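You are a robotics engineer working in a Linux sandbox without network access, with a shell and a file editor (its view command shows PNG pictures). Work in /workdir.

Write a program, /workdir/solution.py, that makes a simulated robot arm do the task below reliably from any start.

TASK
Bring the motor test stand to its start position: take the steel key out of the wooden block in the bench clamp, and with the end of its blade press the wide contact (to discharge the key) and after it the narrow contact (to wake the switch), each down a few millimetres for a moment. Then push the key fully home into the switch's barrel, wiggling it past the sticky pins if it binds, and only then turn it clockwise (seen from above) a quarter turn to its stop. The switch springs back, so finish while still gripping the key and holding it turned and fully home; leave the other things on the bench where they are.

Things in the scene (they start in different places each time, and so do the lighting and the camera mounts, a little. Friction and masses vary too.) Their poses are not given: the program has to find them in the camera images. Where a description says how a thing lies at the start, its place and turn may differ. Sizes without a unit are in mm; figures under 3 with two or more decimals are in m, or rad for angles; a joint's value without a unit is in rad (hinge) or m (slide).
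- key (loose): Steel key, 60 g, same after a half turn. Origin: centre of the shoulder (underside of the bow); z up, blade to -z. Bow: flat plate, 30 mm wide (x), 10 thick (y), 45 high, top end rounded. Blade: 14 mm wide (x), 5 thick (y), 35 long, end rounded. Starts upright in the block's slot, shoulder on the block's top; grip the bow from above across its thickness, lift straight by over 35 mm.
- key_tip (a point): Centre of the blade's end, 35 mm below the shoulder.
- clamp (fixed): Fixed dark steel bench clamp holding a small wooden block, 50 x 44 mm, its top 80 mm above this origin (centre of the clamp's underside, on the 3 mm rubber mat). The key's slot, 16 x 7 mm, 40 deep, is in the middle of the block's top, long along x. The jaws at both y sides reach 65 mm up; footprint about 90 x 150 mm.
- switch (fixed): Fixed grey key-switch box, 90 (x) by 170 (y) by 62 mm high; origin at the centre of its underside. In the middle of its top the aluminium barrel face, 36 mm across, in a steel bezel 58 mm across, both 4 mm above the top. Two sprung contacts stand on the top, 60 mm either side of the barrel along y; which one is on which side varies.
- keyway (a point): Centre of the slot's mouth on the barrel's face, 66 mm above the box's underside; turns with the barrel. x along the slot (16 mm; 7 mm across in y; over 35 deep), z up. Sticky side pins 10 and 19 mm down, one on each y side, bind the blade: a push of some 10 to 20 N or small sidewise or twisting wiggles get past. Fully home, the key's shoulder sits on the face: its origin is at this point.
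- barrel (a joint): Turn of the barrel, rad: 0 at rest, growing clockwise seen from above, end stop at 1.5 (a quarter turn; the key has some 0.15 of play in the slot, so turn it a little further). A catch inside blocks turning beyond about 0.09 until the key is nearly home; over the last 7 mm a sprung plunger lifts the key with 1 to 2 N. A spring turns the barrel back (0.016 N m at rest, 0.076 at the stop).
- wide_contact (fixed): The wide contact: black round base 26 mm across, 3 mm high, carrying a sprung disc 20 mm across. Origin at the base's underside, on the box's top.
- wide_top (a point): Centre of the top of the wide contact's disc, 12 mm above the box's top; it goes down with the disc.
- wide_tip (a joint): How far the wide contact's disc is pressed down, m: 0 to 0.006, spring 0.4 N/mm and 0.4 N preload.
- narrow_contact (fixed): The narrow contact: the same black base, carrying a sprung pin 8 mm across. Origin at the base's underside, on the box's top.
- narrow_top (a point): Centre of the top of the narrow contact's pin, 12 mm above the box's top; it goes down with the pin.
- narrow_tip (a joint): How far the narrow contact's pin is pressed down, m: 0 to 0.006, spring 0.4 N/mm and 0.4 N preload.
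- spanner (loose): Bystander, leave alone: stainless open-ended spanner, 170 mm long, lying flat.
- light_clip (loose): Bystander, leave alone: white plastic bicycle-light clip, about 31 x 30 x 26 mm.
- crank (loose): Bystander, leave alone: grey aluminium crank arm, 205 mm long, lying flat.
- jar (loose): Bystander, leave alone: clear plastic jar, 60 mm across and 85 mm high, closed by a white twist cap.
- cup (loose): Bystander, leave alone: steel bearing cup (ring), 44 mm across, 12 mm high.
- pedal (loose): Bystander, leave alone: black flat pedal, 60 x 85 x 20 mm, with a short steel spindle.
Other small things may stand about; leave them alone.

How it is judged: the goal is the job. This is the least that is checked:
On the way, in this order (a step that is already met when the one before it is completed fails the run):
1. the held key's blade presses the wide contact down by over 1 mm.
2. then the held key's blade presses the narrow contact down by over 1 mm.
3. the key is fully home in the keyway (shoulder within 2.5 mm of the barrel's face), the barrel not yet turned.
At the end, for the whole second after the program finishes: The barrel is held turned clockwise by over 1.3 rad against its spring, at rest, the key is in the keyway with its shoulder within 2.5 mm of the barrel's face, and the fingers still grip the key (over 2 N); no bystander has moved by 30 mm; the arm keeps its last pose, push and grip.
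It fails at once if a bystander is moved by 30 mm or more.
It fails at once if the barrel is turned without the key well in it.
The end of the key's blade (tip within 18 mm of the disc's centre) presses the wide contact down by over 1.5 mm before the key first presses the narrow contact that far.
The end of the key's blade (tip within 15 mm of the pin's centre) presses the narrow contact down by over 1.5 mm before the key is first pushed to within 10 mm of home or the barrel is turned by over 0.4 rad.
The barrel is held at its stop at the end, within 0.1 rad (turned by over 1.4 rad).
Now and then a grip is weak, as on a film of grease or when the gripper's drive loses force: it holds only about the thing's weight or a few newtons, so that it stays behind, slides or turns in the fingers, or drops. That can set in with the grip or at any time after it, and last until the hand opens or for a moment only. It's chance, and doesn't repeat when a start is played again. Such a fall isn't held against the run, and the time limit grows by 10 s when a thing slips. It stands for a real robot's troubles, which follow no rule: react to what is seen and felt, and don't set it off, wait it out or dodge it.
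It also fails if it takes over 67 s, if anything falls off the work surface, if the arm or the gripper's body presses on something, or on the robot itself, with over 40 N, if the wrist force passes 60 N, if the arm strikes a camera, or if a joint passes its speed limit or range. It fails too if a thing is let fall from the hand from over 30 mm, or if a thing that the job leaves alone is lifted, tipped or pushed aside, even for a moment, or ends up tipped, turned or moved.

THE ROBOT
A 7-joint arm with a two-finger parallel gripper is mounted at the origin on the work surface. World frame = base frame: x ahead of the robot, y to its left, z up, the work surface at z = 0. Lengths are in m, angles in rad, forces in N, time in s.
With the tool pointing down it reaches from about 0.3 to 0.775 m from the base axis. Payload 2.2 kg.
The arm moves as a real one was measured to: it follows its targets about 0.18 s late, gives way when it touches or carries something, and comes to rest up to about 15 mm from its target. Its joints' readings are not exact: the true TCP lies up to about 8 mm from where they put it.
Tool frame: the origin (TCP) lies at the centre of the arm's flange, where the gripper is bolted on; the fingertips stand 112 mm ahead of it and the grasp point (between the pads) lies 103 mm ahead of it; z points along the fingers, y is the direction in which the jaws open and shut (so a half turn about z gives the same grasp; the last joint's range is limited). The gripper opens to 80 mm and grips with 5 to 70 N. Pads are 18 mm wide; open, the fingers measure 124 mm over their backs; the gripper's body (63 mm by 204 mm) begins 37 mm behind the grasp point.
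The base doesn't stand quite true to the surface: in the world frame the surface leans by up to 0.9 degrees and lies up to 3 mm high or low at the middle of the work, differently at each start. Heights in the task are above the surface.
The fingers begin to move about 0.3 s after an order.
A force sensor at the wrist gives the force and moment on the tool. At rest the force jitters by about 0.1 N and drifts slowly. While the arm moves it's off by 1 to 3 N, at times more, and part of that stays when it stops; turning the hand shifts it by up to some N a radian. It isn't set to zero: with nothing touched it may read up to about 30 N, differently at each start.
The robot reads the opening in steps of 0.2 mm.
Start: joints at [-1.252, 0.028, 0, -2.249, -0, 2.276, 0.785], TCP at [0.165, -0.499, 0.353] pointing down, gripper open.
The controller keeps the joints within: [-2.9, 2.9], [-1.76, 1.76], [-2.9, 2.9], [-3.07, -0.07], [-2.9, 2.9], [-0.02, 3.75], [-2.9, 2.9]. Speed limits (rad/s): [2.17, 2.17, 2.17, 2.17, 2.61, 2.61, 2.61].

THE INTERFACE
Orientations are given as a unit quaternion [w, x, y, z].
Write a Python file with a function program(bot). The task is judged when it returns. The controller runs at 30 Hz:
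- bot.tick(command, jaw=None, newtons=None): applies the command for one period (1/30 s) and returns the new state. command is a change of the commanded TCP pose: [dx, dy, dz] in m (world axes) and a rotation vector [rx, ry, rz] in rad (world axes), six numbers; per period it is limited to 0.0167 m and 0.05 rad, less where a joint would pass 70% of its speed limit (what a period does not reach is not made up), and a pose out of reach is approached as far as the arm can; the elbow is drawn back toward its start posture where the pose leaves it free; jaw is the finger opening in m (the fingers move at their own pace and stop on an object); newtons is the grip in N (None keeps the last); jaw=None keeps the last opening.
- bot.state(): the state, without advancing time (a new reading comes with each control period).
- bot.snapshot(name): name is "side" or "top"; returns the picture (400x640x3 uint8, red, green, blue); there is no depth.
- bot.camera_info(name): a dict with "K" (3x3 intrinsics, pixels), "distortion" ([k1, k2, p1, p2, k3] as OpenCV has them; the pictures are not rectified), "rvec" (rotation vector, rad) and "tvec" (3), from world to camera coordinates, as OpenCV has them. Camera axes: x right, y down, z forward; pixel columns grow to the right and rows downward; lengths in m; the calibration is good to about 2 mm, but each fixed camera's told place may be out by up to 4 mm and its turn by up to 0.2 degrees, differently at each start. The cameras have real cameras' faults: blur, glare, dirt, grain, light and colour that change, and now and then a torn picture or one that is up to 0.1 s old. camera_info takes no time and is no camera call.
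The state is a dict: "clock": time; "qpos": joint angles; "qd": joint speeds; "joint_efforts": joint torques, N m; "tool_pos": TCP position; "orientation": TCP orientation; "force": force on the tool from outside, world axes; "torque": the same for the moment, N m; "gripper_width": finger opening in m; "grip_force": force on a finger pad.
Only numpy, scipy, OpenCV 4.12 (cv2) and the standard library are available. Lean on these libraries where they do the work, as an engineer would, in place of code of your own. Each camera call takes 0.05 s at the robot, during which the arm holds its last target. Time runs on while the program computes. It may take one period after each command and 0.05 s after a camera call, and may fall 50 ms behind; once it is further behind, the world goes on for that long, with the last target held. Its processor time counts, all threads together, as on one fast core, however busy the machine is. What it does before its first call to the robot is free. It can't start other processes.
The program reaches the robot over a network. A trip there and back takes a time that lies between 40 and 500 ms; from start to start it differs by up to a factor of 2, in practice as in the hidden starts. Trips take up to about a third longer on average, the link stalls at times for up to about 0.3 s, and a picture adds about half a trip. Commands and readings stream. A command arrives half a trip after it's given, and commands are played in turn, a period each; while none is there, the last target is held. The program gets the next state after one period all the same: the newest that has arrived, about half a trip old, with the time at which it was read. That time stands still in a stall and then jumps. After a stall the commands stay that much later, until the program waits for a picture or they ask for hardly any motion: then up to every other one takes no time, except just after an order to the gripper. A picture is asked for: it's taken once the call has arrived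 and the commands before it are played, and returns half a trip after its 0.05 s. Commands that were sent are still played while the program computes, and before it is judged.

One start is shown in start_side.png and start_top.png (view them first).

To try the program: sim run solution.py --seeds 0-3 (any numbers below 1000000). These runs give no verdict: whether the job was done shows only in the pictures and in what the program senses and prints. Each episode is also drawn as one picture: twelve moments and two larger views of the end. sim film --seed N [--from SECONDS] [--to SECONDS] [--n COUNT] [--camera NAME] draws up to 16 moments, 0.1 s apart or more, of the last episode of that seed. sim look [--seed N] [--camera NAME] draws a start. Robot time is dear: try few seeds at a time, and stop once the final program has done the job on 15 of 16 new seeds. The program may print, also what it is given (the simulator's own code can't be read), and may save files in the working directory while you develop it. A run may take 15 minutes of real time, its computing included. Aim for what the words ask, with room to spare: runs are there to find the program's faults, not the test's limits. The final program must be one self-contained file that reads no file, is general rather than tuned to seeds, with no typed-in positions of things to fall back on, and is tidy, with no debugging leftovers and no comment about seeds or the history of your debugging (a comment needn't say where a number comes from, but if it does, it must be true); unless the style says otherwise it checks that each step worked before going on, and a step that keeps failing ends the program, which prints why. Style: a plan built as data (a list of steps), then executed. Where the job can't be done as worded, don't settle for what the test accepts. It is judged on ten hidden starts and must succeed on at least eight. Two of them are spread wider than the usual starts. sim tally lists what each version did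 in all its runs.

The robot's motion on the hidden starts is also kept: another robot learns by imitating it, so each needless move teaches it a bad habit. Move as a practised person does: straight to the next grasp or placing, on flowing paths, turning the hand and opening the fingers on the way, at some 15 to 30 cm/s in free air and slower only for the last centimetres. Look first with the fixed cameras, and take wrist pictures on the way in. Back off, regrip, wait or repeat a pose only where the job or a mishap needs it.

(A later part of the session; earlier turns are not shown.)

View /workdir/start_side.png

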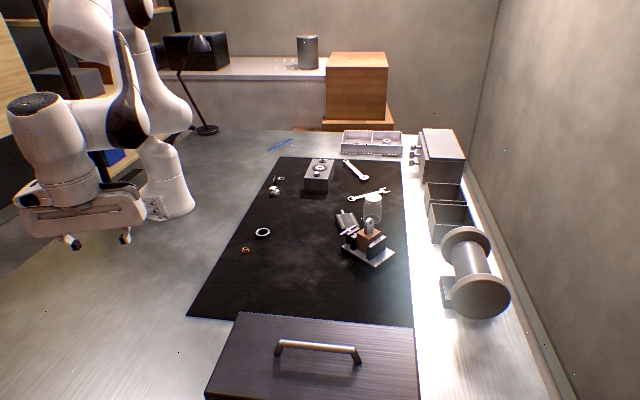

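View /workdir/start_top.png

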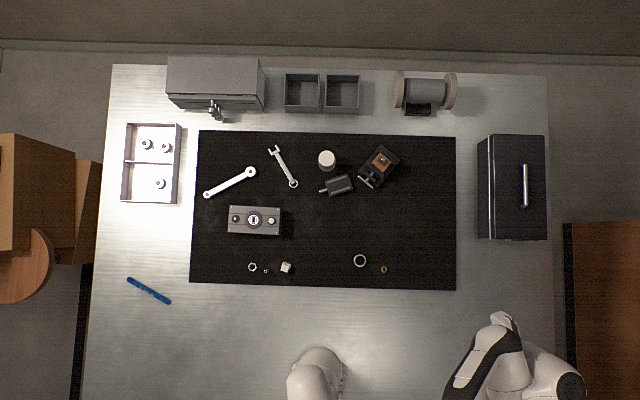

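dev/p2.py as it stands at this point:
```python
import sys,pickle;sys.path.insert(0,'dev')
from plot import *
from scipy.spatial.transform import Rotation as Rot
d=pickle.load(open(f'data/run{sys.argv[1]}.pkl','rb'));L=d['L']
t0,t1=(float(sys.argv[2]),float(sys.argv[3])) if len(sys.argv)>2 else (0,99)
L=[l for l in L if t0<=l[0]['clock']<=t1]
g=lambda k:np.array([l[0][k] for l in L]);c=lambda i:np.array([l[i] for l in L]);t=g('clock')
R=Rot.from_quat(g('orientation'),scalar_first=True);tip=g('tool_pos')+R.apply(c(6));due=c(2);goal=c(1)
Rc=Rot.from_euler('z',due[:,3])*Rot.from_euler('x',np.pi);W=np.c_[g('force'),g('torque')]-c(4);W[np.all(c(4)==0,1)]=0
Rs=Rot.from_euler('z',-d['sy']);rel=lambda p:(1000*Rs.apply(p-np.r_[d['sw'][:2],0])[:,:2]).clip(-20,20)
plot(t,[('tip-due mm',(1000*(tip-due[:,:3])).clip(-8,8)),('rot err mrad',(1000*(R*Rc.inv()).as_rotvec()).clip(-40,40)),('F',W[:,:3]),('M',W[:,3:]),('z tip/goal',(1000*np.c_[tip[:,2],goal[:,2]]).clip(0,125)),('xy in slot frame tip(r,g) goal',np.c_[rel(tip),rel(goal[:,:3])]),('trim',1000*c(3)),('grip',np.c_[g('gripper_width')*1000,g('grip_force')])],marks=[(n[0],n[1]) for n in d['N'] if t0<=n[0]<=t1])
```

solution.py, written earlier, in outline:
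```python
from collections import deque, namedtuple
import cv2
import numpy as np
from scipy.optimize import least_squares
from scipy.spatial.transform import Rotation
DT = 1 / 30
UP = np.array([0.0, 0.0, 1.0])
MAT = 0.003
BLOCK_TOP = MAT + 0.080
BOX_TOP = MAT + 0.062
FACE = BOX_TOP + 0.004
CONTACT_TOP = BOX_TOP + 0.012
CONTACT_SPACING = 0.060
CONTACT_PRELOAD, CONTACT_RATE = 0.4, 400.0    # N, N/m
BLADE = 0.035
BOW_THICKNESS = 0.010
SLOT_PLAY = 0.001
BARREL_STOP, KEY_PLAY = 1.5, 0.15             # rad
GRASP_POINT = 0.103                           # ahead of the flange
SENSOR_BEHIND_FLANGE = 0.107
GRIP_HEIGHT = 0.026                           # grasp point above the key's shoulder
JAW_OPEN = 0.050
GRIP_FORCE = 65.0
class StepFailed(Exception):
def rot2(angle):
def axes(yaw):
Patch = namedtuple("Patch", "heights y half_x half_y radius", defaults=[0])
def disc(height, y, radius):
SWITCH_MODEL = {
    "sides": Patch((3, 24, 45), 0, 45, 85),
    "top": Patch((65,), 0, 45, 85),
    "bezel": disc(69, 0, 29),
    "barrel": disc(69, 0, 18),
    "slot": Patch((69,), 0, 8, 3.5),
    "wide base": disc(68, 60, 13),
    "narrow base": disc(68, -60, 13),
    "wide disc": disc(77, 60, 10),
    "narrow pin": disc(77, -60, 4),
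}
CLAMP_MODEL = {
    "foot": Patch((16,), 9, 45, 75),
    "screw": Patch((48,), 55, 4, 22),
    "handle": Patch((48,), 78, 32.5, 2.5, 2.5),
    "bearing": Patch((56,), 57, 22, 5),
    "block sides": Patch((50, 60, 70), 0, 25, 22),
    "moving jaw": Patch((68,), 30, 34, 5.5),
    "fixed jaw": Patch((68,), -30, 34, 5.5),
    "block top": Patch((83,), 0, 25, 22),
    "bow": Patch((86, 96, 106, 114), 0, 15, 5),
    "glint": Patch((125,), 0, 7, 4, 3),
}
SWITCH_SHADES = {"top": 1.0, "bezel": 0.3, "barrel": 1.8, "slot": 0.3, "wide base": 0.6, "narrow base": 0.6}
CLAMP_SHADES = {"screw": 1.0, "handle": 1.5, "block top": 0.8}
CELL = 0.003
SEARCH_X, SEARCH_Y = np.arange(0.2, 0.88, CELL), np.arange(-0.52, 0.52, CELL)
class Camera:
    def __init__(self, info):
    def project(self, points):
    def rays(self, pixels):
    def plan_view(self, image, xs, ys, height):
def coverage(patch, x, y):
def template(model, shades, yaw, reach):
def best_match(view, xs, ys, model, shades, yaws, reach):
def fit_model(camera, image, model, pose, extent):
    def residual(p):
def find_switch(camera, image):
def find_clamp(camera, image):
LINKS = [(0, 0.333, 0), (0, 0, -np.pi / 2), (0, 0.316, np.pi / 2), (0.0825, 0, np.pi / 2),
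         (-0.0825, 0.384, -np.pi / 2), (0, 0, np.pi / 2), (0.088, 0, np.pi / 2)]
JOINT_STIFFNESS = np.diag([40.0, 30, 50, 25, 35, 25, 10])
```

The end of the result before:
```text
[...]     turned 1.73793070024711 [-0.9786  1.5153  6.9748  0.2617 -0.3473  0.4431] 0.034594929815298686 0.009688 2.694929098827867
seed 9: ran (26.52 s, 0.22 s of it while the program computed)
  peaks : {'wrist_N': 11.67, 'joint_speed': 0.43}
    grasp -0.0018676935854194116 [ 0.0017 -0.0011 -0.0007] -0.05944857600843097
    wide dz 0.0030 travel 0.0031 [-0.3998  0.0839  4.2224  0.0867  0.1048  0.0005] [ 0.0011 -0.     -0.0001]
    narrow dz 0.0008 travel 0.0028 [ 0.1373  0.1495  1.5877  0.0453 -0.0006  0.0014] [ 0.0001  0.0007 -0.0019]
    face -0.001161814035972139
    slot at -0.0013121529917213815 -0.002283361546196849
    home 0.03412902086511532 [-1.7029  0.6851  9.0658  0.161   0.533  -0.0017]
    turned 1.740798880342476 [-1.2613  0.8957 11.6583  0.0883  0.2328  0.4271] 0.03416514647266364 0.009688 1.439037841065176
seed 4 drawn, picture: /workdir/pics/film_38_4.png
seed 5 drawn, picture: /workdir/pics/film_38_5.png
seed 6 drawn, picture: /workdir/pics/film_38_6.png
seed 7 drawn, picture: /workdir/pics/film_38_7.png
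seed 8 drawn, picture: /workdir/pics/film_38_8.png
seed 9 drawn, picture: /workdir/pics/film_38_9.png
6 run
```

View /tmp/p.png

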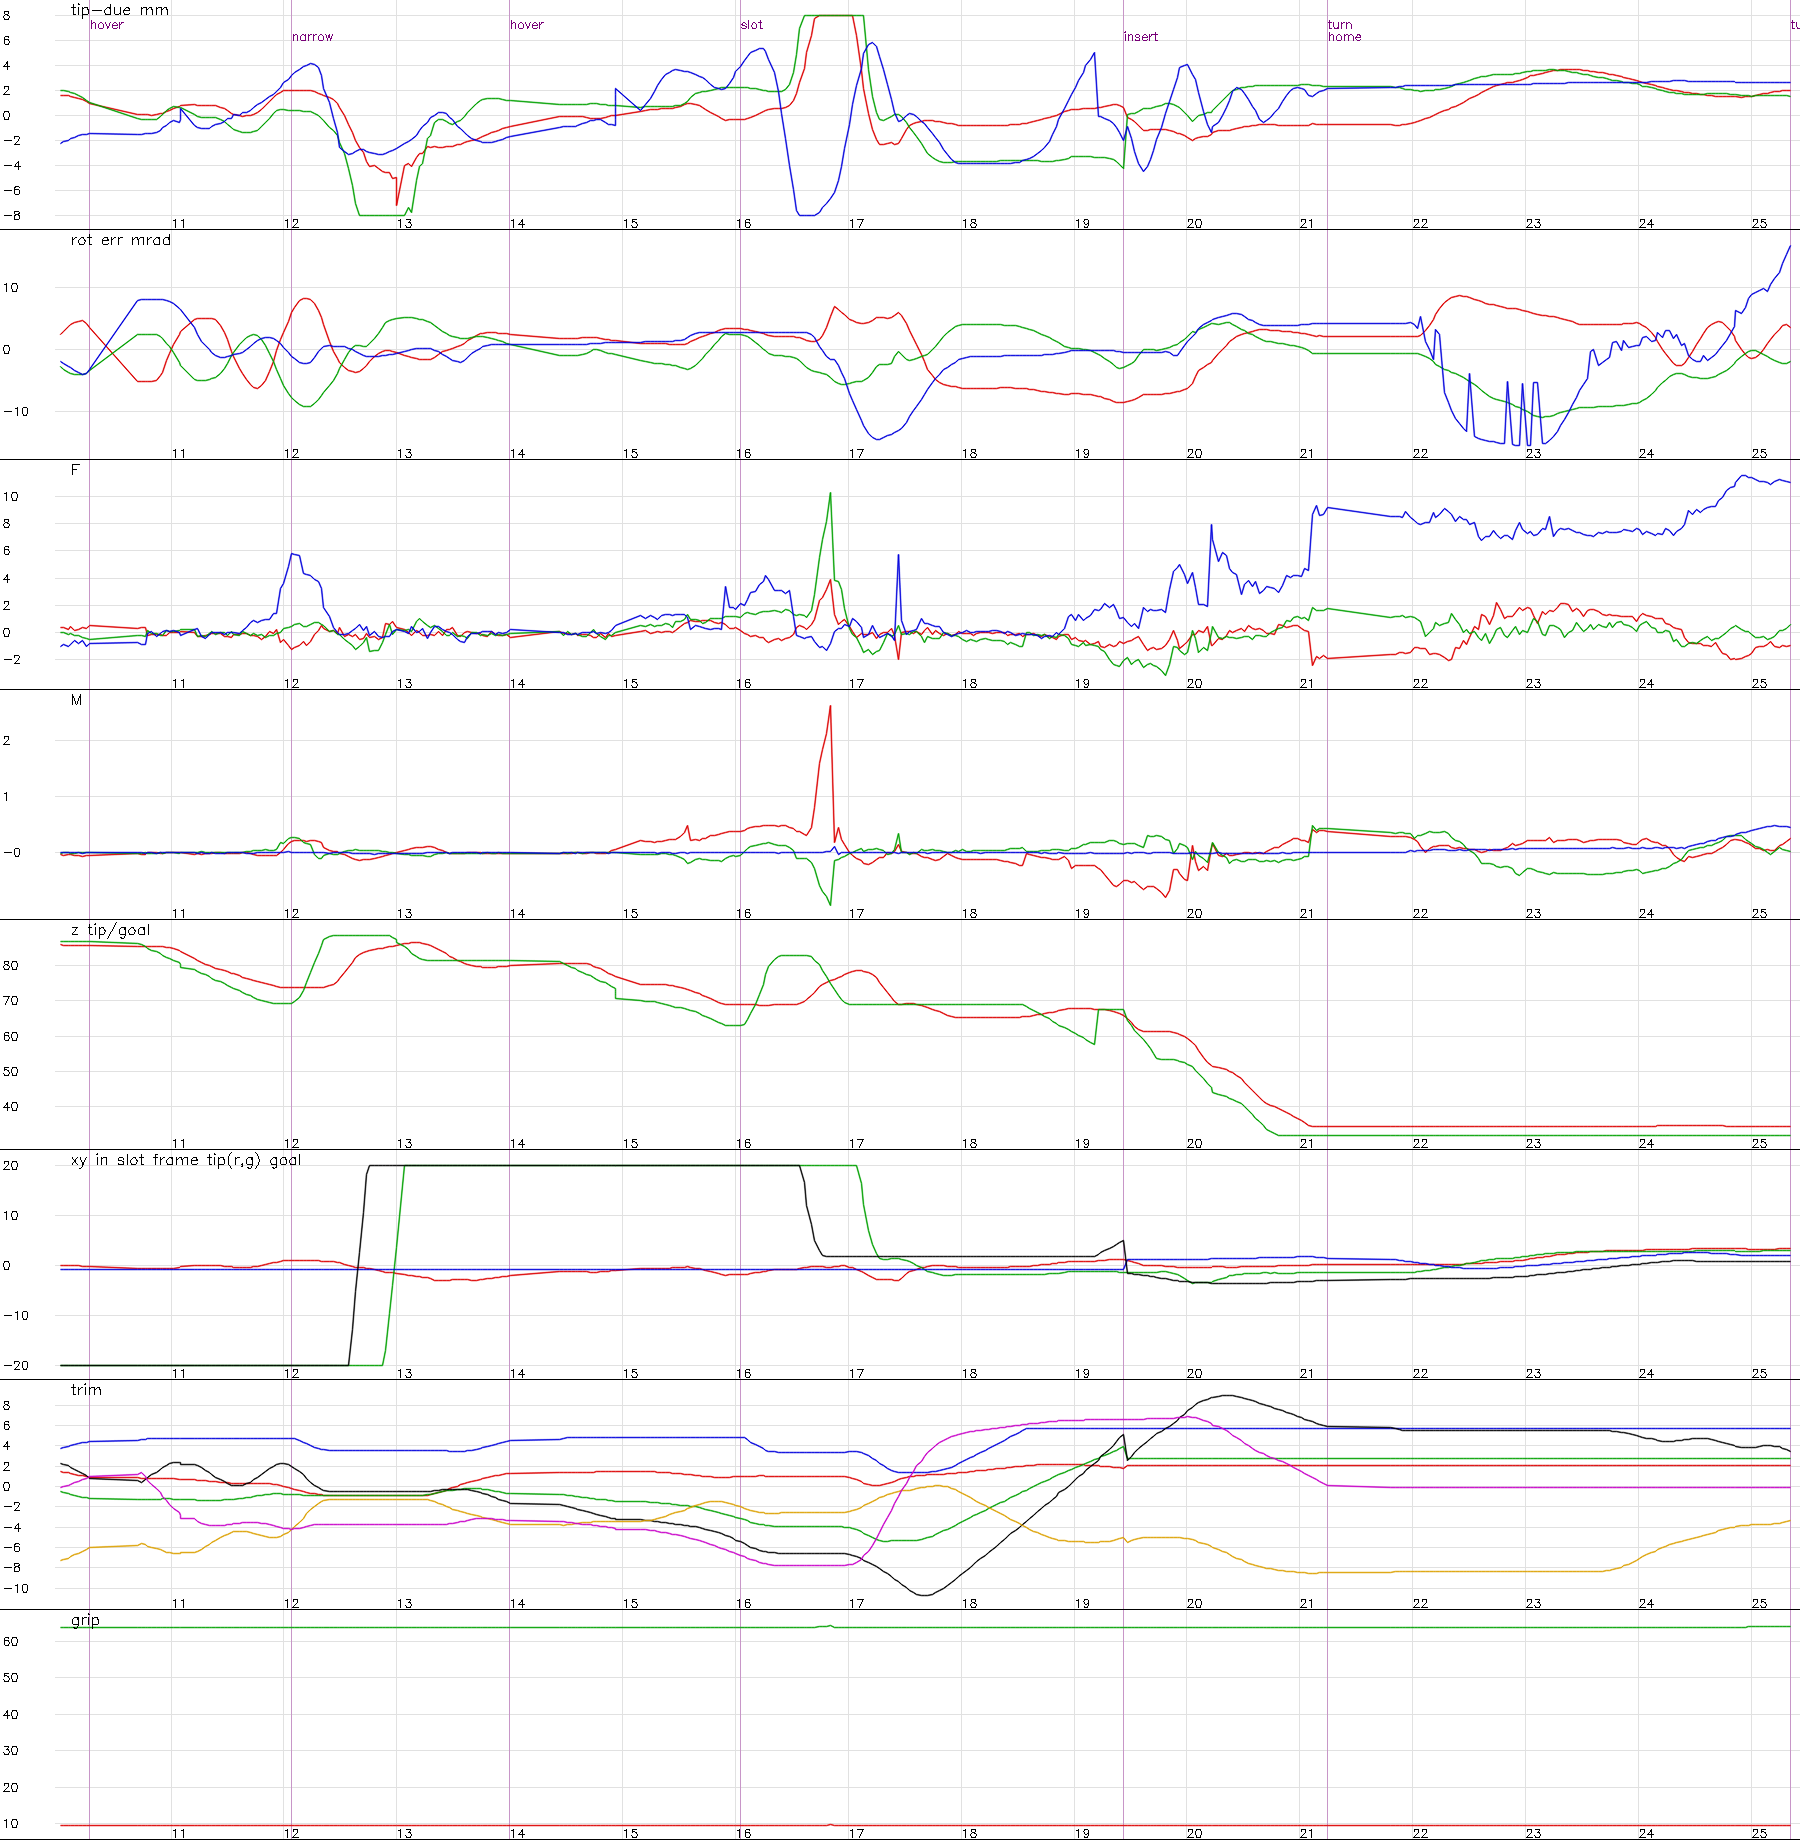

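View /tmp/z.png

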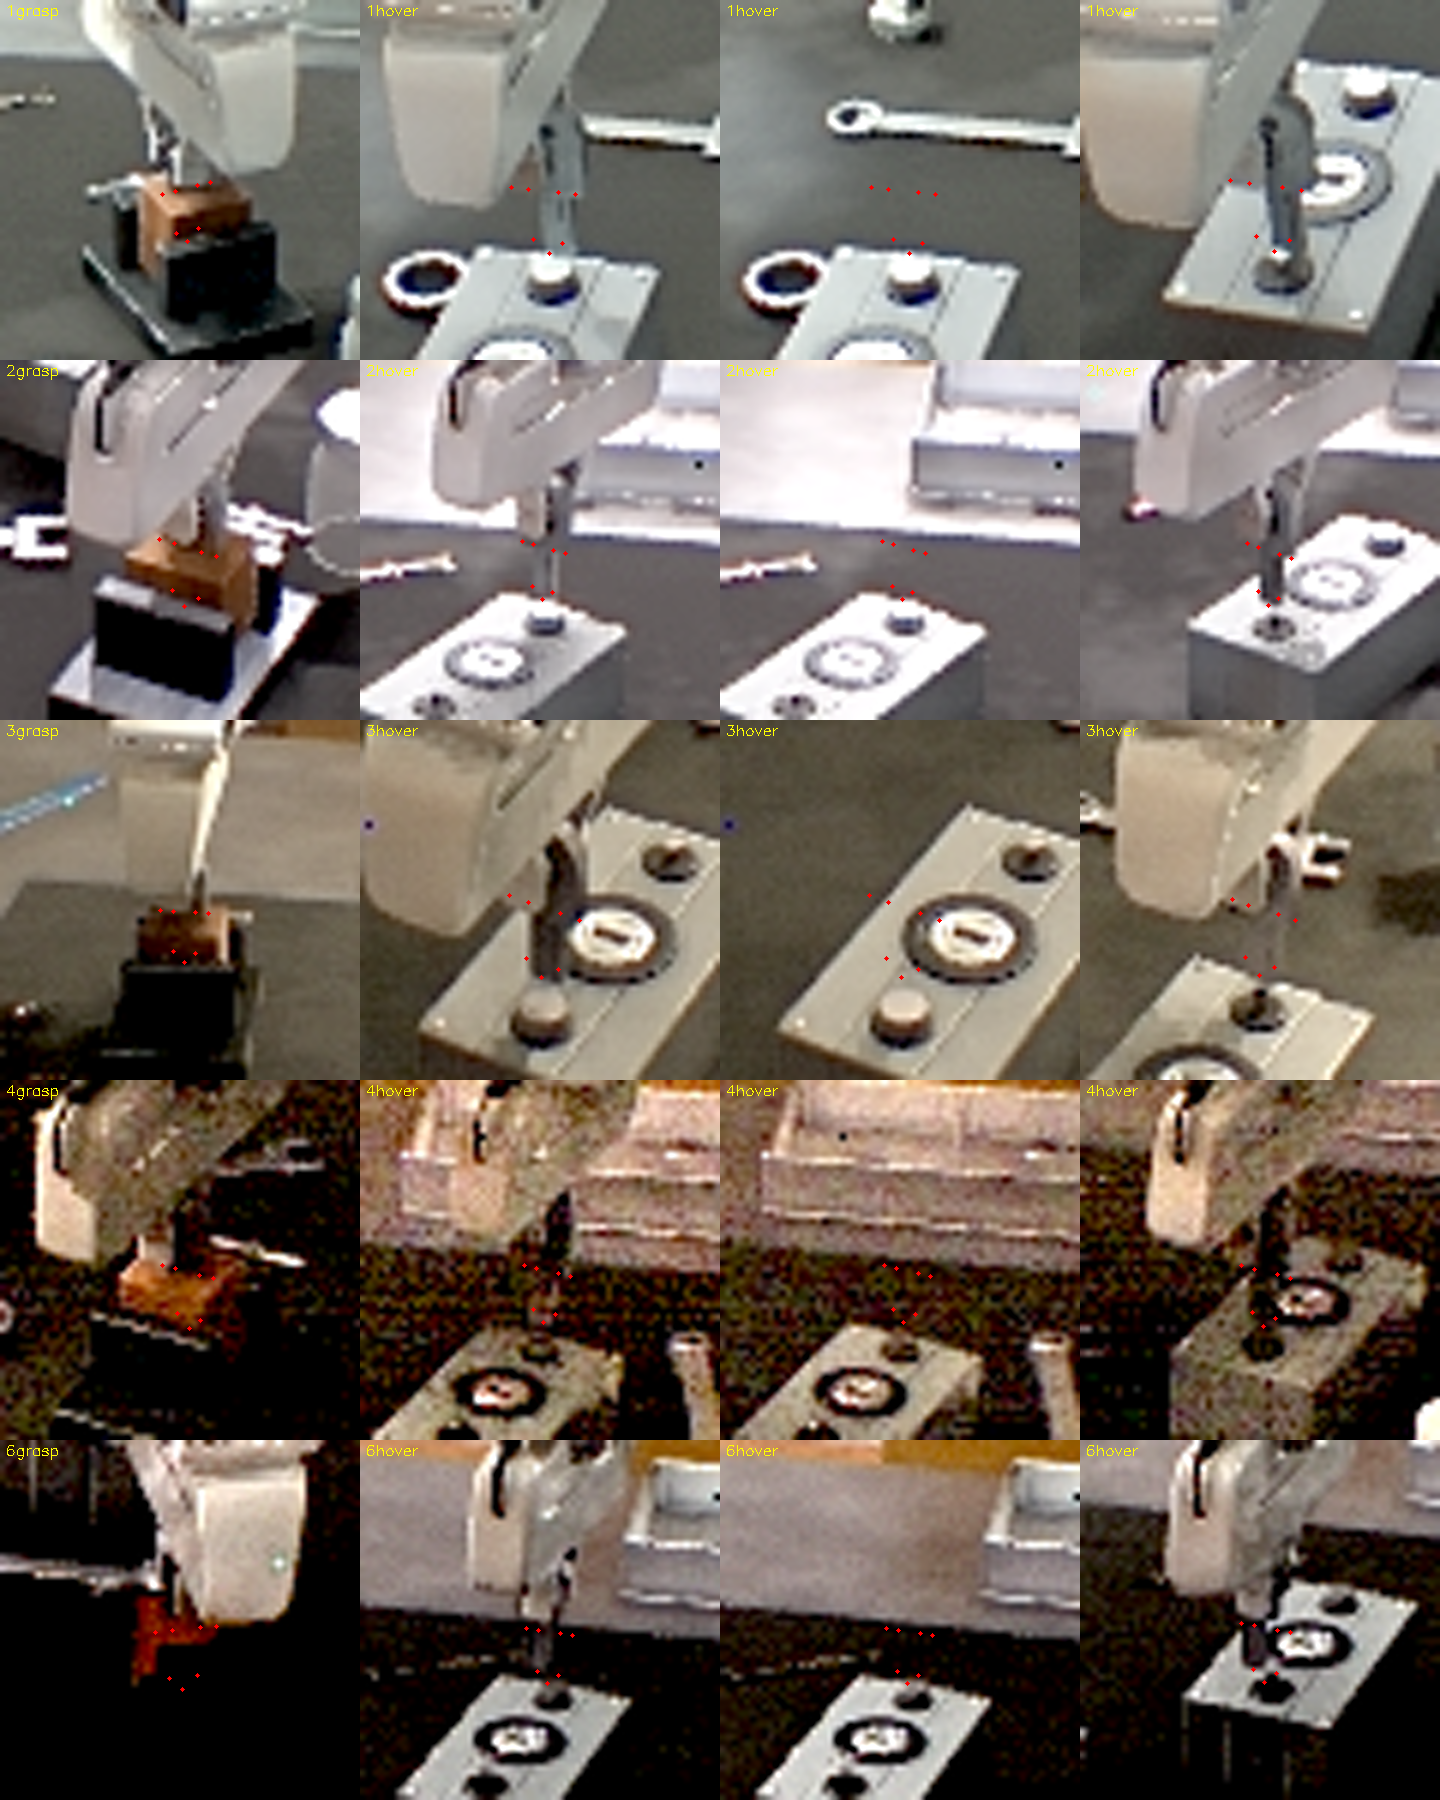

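```bash
cd /workdir; cat > dev/capfit.py <<'E'
import sys,pickle;sys.path.insert(0,'.')
from solution import *
from scipy.ndimage import map_coordinates
np.set_printoptions(precision=1,suppress=True,linewidth=170)
CAP=np.array([0.088,0.066,0.0]);TILT=0.25;RAD=0.033
def cap_rim(q,c=CAP,tilt=TILT,r=RAD,n=48):
    F=link_frames(q)[5];a=np.linspace(0,2*np.pi,n,endpoint=False)
    P=c+r*np.c_[np.cos(a)*np.cos(tilt),-np.cos(a)*np.sin(tilt),np.sin(a)]
    return P@F[:3,:3].T+F[:3,3]
def find_cap(cam,im,q):
    g=im.astype('f4').mean(2);px=cam.project(cap_rim(q));c=px.mean(0);nrm=(px-c)/np.linalg.norm(px-c,axis=1,keepdims=True)
    smp=lambda P:map_coordinates(g,[P[...,1],P[...,0]],order=1)
    sh=np.stack(np.meshgrid(np.arange(-7,7.1,.5),np.arange(-7,7.1,.5)),-1).reshape(-1,1,2)
    sc=np.sqrt(np.maximum(0,smp(px+sh+nrm)-smp(px+sh-nrm))).mean(1);s=sh[sc.argmax(),0]
    t=np.arange(-3,3.01,.25);prof=smp((px+s)[:,None]+nrm[:,None]*t[None,:,None]);gr=np.maximum(np.gradient(prof,axis=1),0)
    w=gr**3;e=(w*t).sum(1)/(w.sum(1)+1e-9);pts=px+s+nrm*e[:,None]
    f=least_squares(lambda p:nrm@p[:2]+p[2]-e,[0,0,0],loss='soft_l1',f_scale=.25)
    return s+f.x[:2],f.x[2],np.median(abs(f.fun)),pts,c
if __name__=='__main__':
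  out=[];D={}
  for sd in map(int,sys.argv[1:]):
    d=pickle.load(open(f'data/run{sd}.pkl','rb'));cam=Camera(d['info']['top']);N={n[1]:n for n in d['N'] if n[2] is not None}
    gy=axes(d['gy'])[1];e=(N['grasp'][2][:2]-d['cl'][:2])@gy[:2]
    print(sd,'cl',d['cl'][:2]*1e3,'sw',d['sw'][:2]*1e3,'yaws',np.degrees([d['gy'],d['sy']]),'gy off',(e*gy[:2]*1e3),'home',(N['home'][2][:2]-d['sw'][:2])*1e3 if 'home' in N else '','turned',(N['turned'][2][:2]-d['sw'][:2])*1e3 if 'home' in N else '')
    for n,tag,_,s,im in d['S']:
        if n=='top' and tag!='prog':
            sh,dr,res,pts,c=find_cap(cam,im,s['qpos']);print('    ',tag,-sh[::-1]*2.25*[1,1],'%.2f %.2f'%(dr,res))
            u,v=c.astype(int);z=cv2.resize(im[v-25:v+25,u-25:u+25,::-1],None,fx=4,fy=4,interpolation=cv2.INTER_CUBIC)
            for P in pts:cv2.circle(z,tuple(((P-[u-25,v-25]+.5)*4).astype(int)),1,(0,0,255),-1)
            out.append(z)
  out+=[out[0]*0]*(-len(out)%8);cv2.imwrite('/tmp/z.png',np.vstack([np.hstack(out[i:i+8]) for i in range(0,len(out),8)]))
E
python3 dev/capfit.py 1 2 3 4 5 6 7 8 9;python3 dev/p2.py 5 8 30
```

View /tmp/z.png

View /tmp/p.png

```text
1 cl [604.9 120.8] sw [ 482.9 -253.7] yaws [30.5 -5.2] gy off [ 5.9 -9.9] home  turned 
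     grasp [-5.3  4.5] 0.56 0.13
     hover [-5.7  2.9] 0.66 0.16
     hover [-5.7  3.9] 0.58 0.20
2 cl [ 635.7 -130.4] sw [551.5 139.9] yaws [160.4 154.3] gy off [-0.9 -2.6] home [-0.6  2.3] turned [3.4 2.5]
     grasp [ 1.7 -2.4] 0.64 0.10
     hover [ 3.3 -0.7] 0.70 0.15
     hover [ 2.1 -0.7] 0.78 0.22
     home [ 2.2 -0.6] 0.69 0.17
3 cl [435.4 236. ] sw [ 607.4 -271.7] yaws [  4.  -19.6] gy off [-0.1  2. ] home [-0.3 -1.4] turned [4.1 1.7]
     grasp [-1.2 -0.3] 0.63 0.19
     hover [-0.5 -3.7] 0.59 0.17
     hover [ 0.  -2.7] 0.63 0.18
     home [-0.3 -2.8] 0.55 0.18
4 cl [494.6 -90.5] sw [647.4 133.3] yaws [164.5 161.2] gy off [-0.8 -2.9] home [0.9 0.6] turned [9.5 2.6]
     grasp [-2.7  0.8] 0.58 0.22
     hover [-1.  -0.2] 0.57 0.17
     hover [-1.9  0.5] 0.51 0.14
     home [-1.3  0.2] 0.60 0.20
5 cl [599.1 155.1] sw [565.1 -66.1] yaws [182.3 153.8] gy off [ 0.1 -1.3] home [-0.   0.3] turned [7.9 4.8]
     grasp [-0.7 -2.4] 0.58 0.14
     hover [-2.  -0.6] 0.63 0.21
     hover [-1.7 -1.3] 0.59 0.27
     home [-2.  -1.1] 0.56 0.13
6 cl [ 612.7 -134.3] sw [524.4 146.1] yaws [ 21.9 170.2] gy off [ 1.7 -4.3] home [11.4 -1. ] turned [ 4.3 -4.5]
     grasp [-2.3 -1.3] 0.65 0.17
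     hover [-1.5  0. ] 0.62 0.21
     hover [-2.4 -0.8] 0.71 0.20
     home [-2.3 -0.8] 0.66 0.21
7 cl [564.3 119.4] sw [ 530.9 -248. ] yaws [-31.5  18.4] gy off [-0.2 -0.3] home [ 1.3 -5.7] turned [ 1.3 -3.3]
     grasp [-1.1 -0.8] 0.55 0.14
     hover [-1.1 -1.2] 0.62 0.24
     hover [-1.7 -1.3] 0.59 0.24
     home [-0.8 -0.7] 0.46 0.17
8 cl [ 555.1 -110. ] sw [627.4  84.2] yaws [ 9.4 -7.3] gy off [ 0.1 -0.7] home [0.6 2.9] turned [8.3 9.2]
     grasp [-2.9 -4.9] 0.67 0.13
     hover [-1.5 -4.4] 0.78 0.19
     hover [-0.9 -4.5] 0.78 0.19
     home [-1.7 -4.2] 0.65 0.12
9 cl [509.9 295.7] sw [ 500.1 -328.1] yaws [32.6 23.8] gy off [ 1.  -1.6] home [ 0.8 -4.7] turned [ 0.1 -7.2]
     grasp [5.3 0.2] 0.55 0.22
     hover [2.8 0.8] 0.64 0.14
     hover [2.6 1.5] 0.45 0.12
     home [2.5 0.7] 0.54 0.16
```

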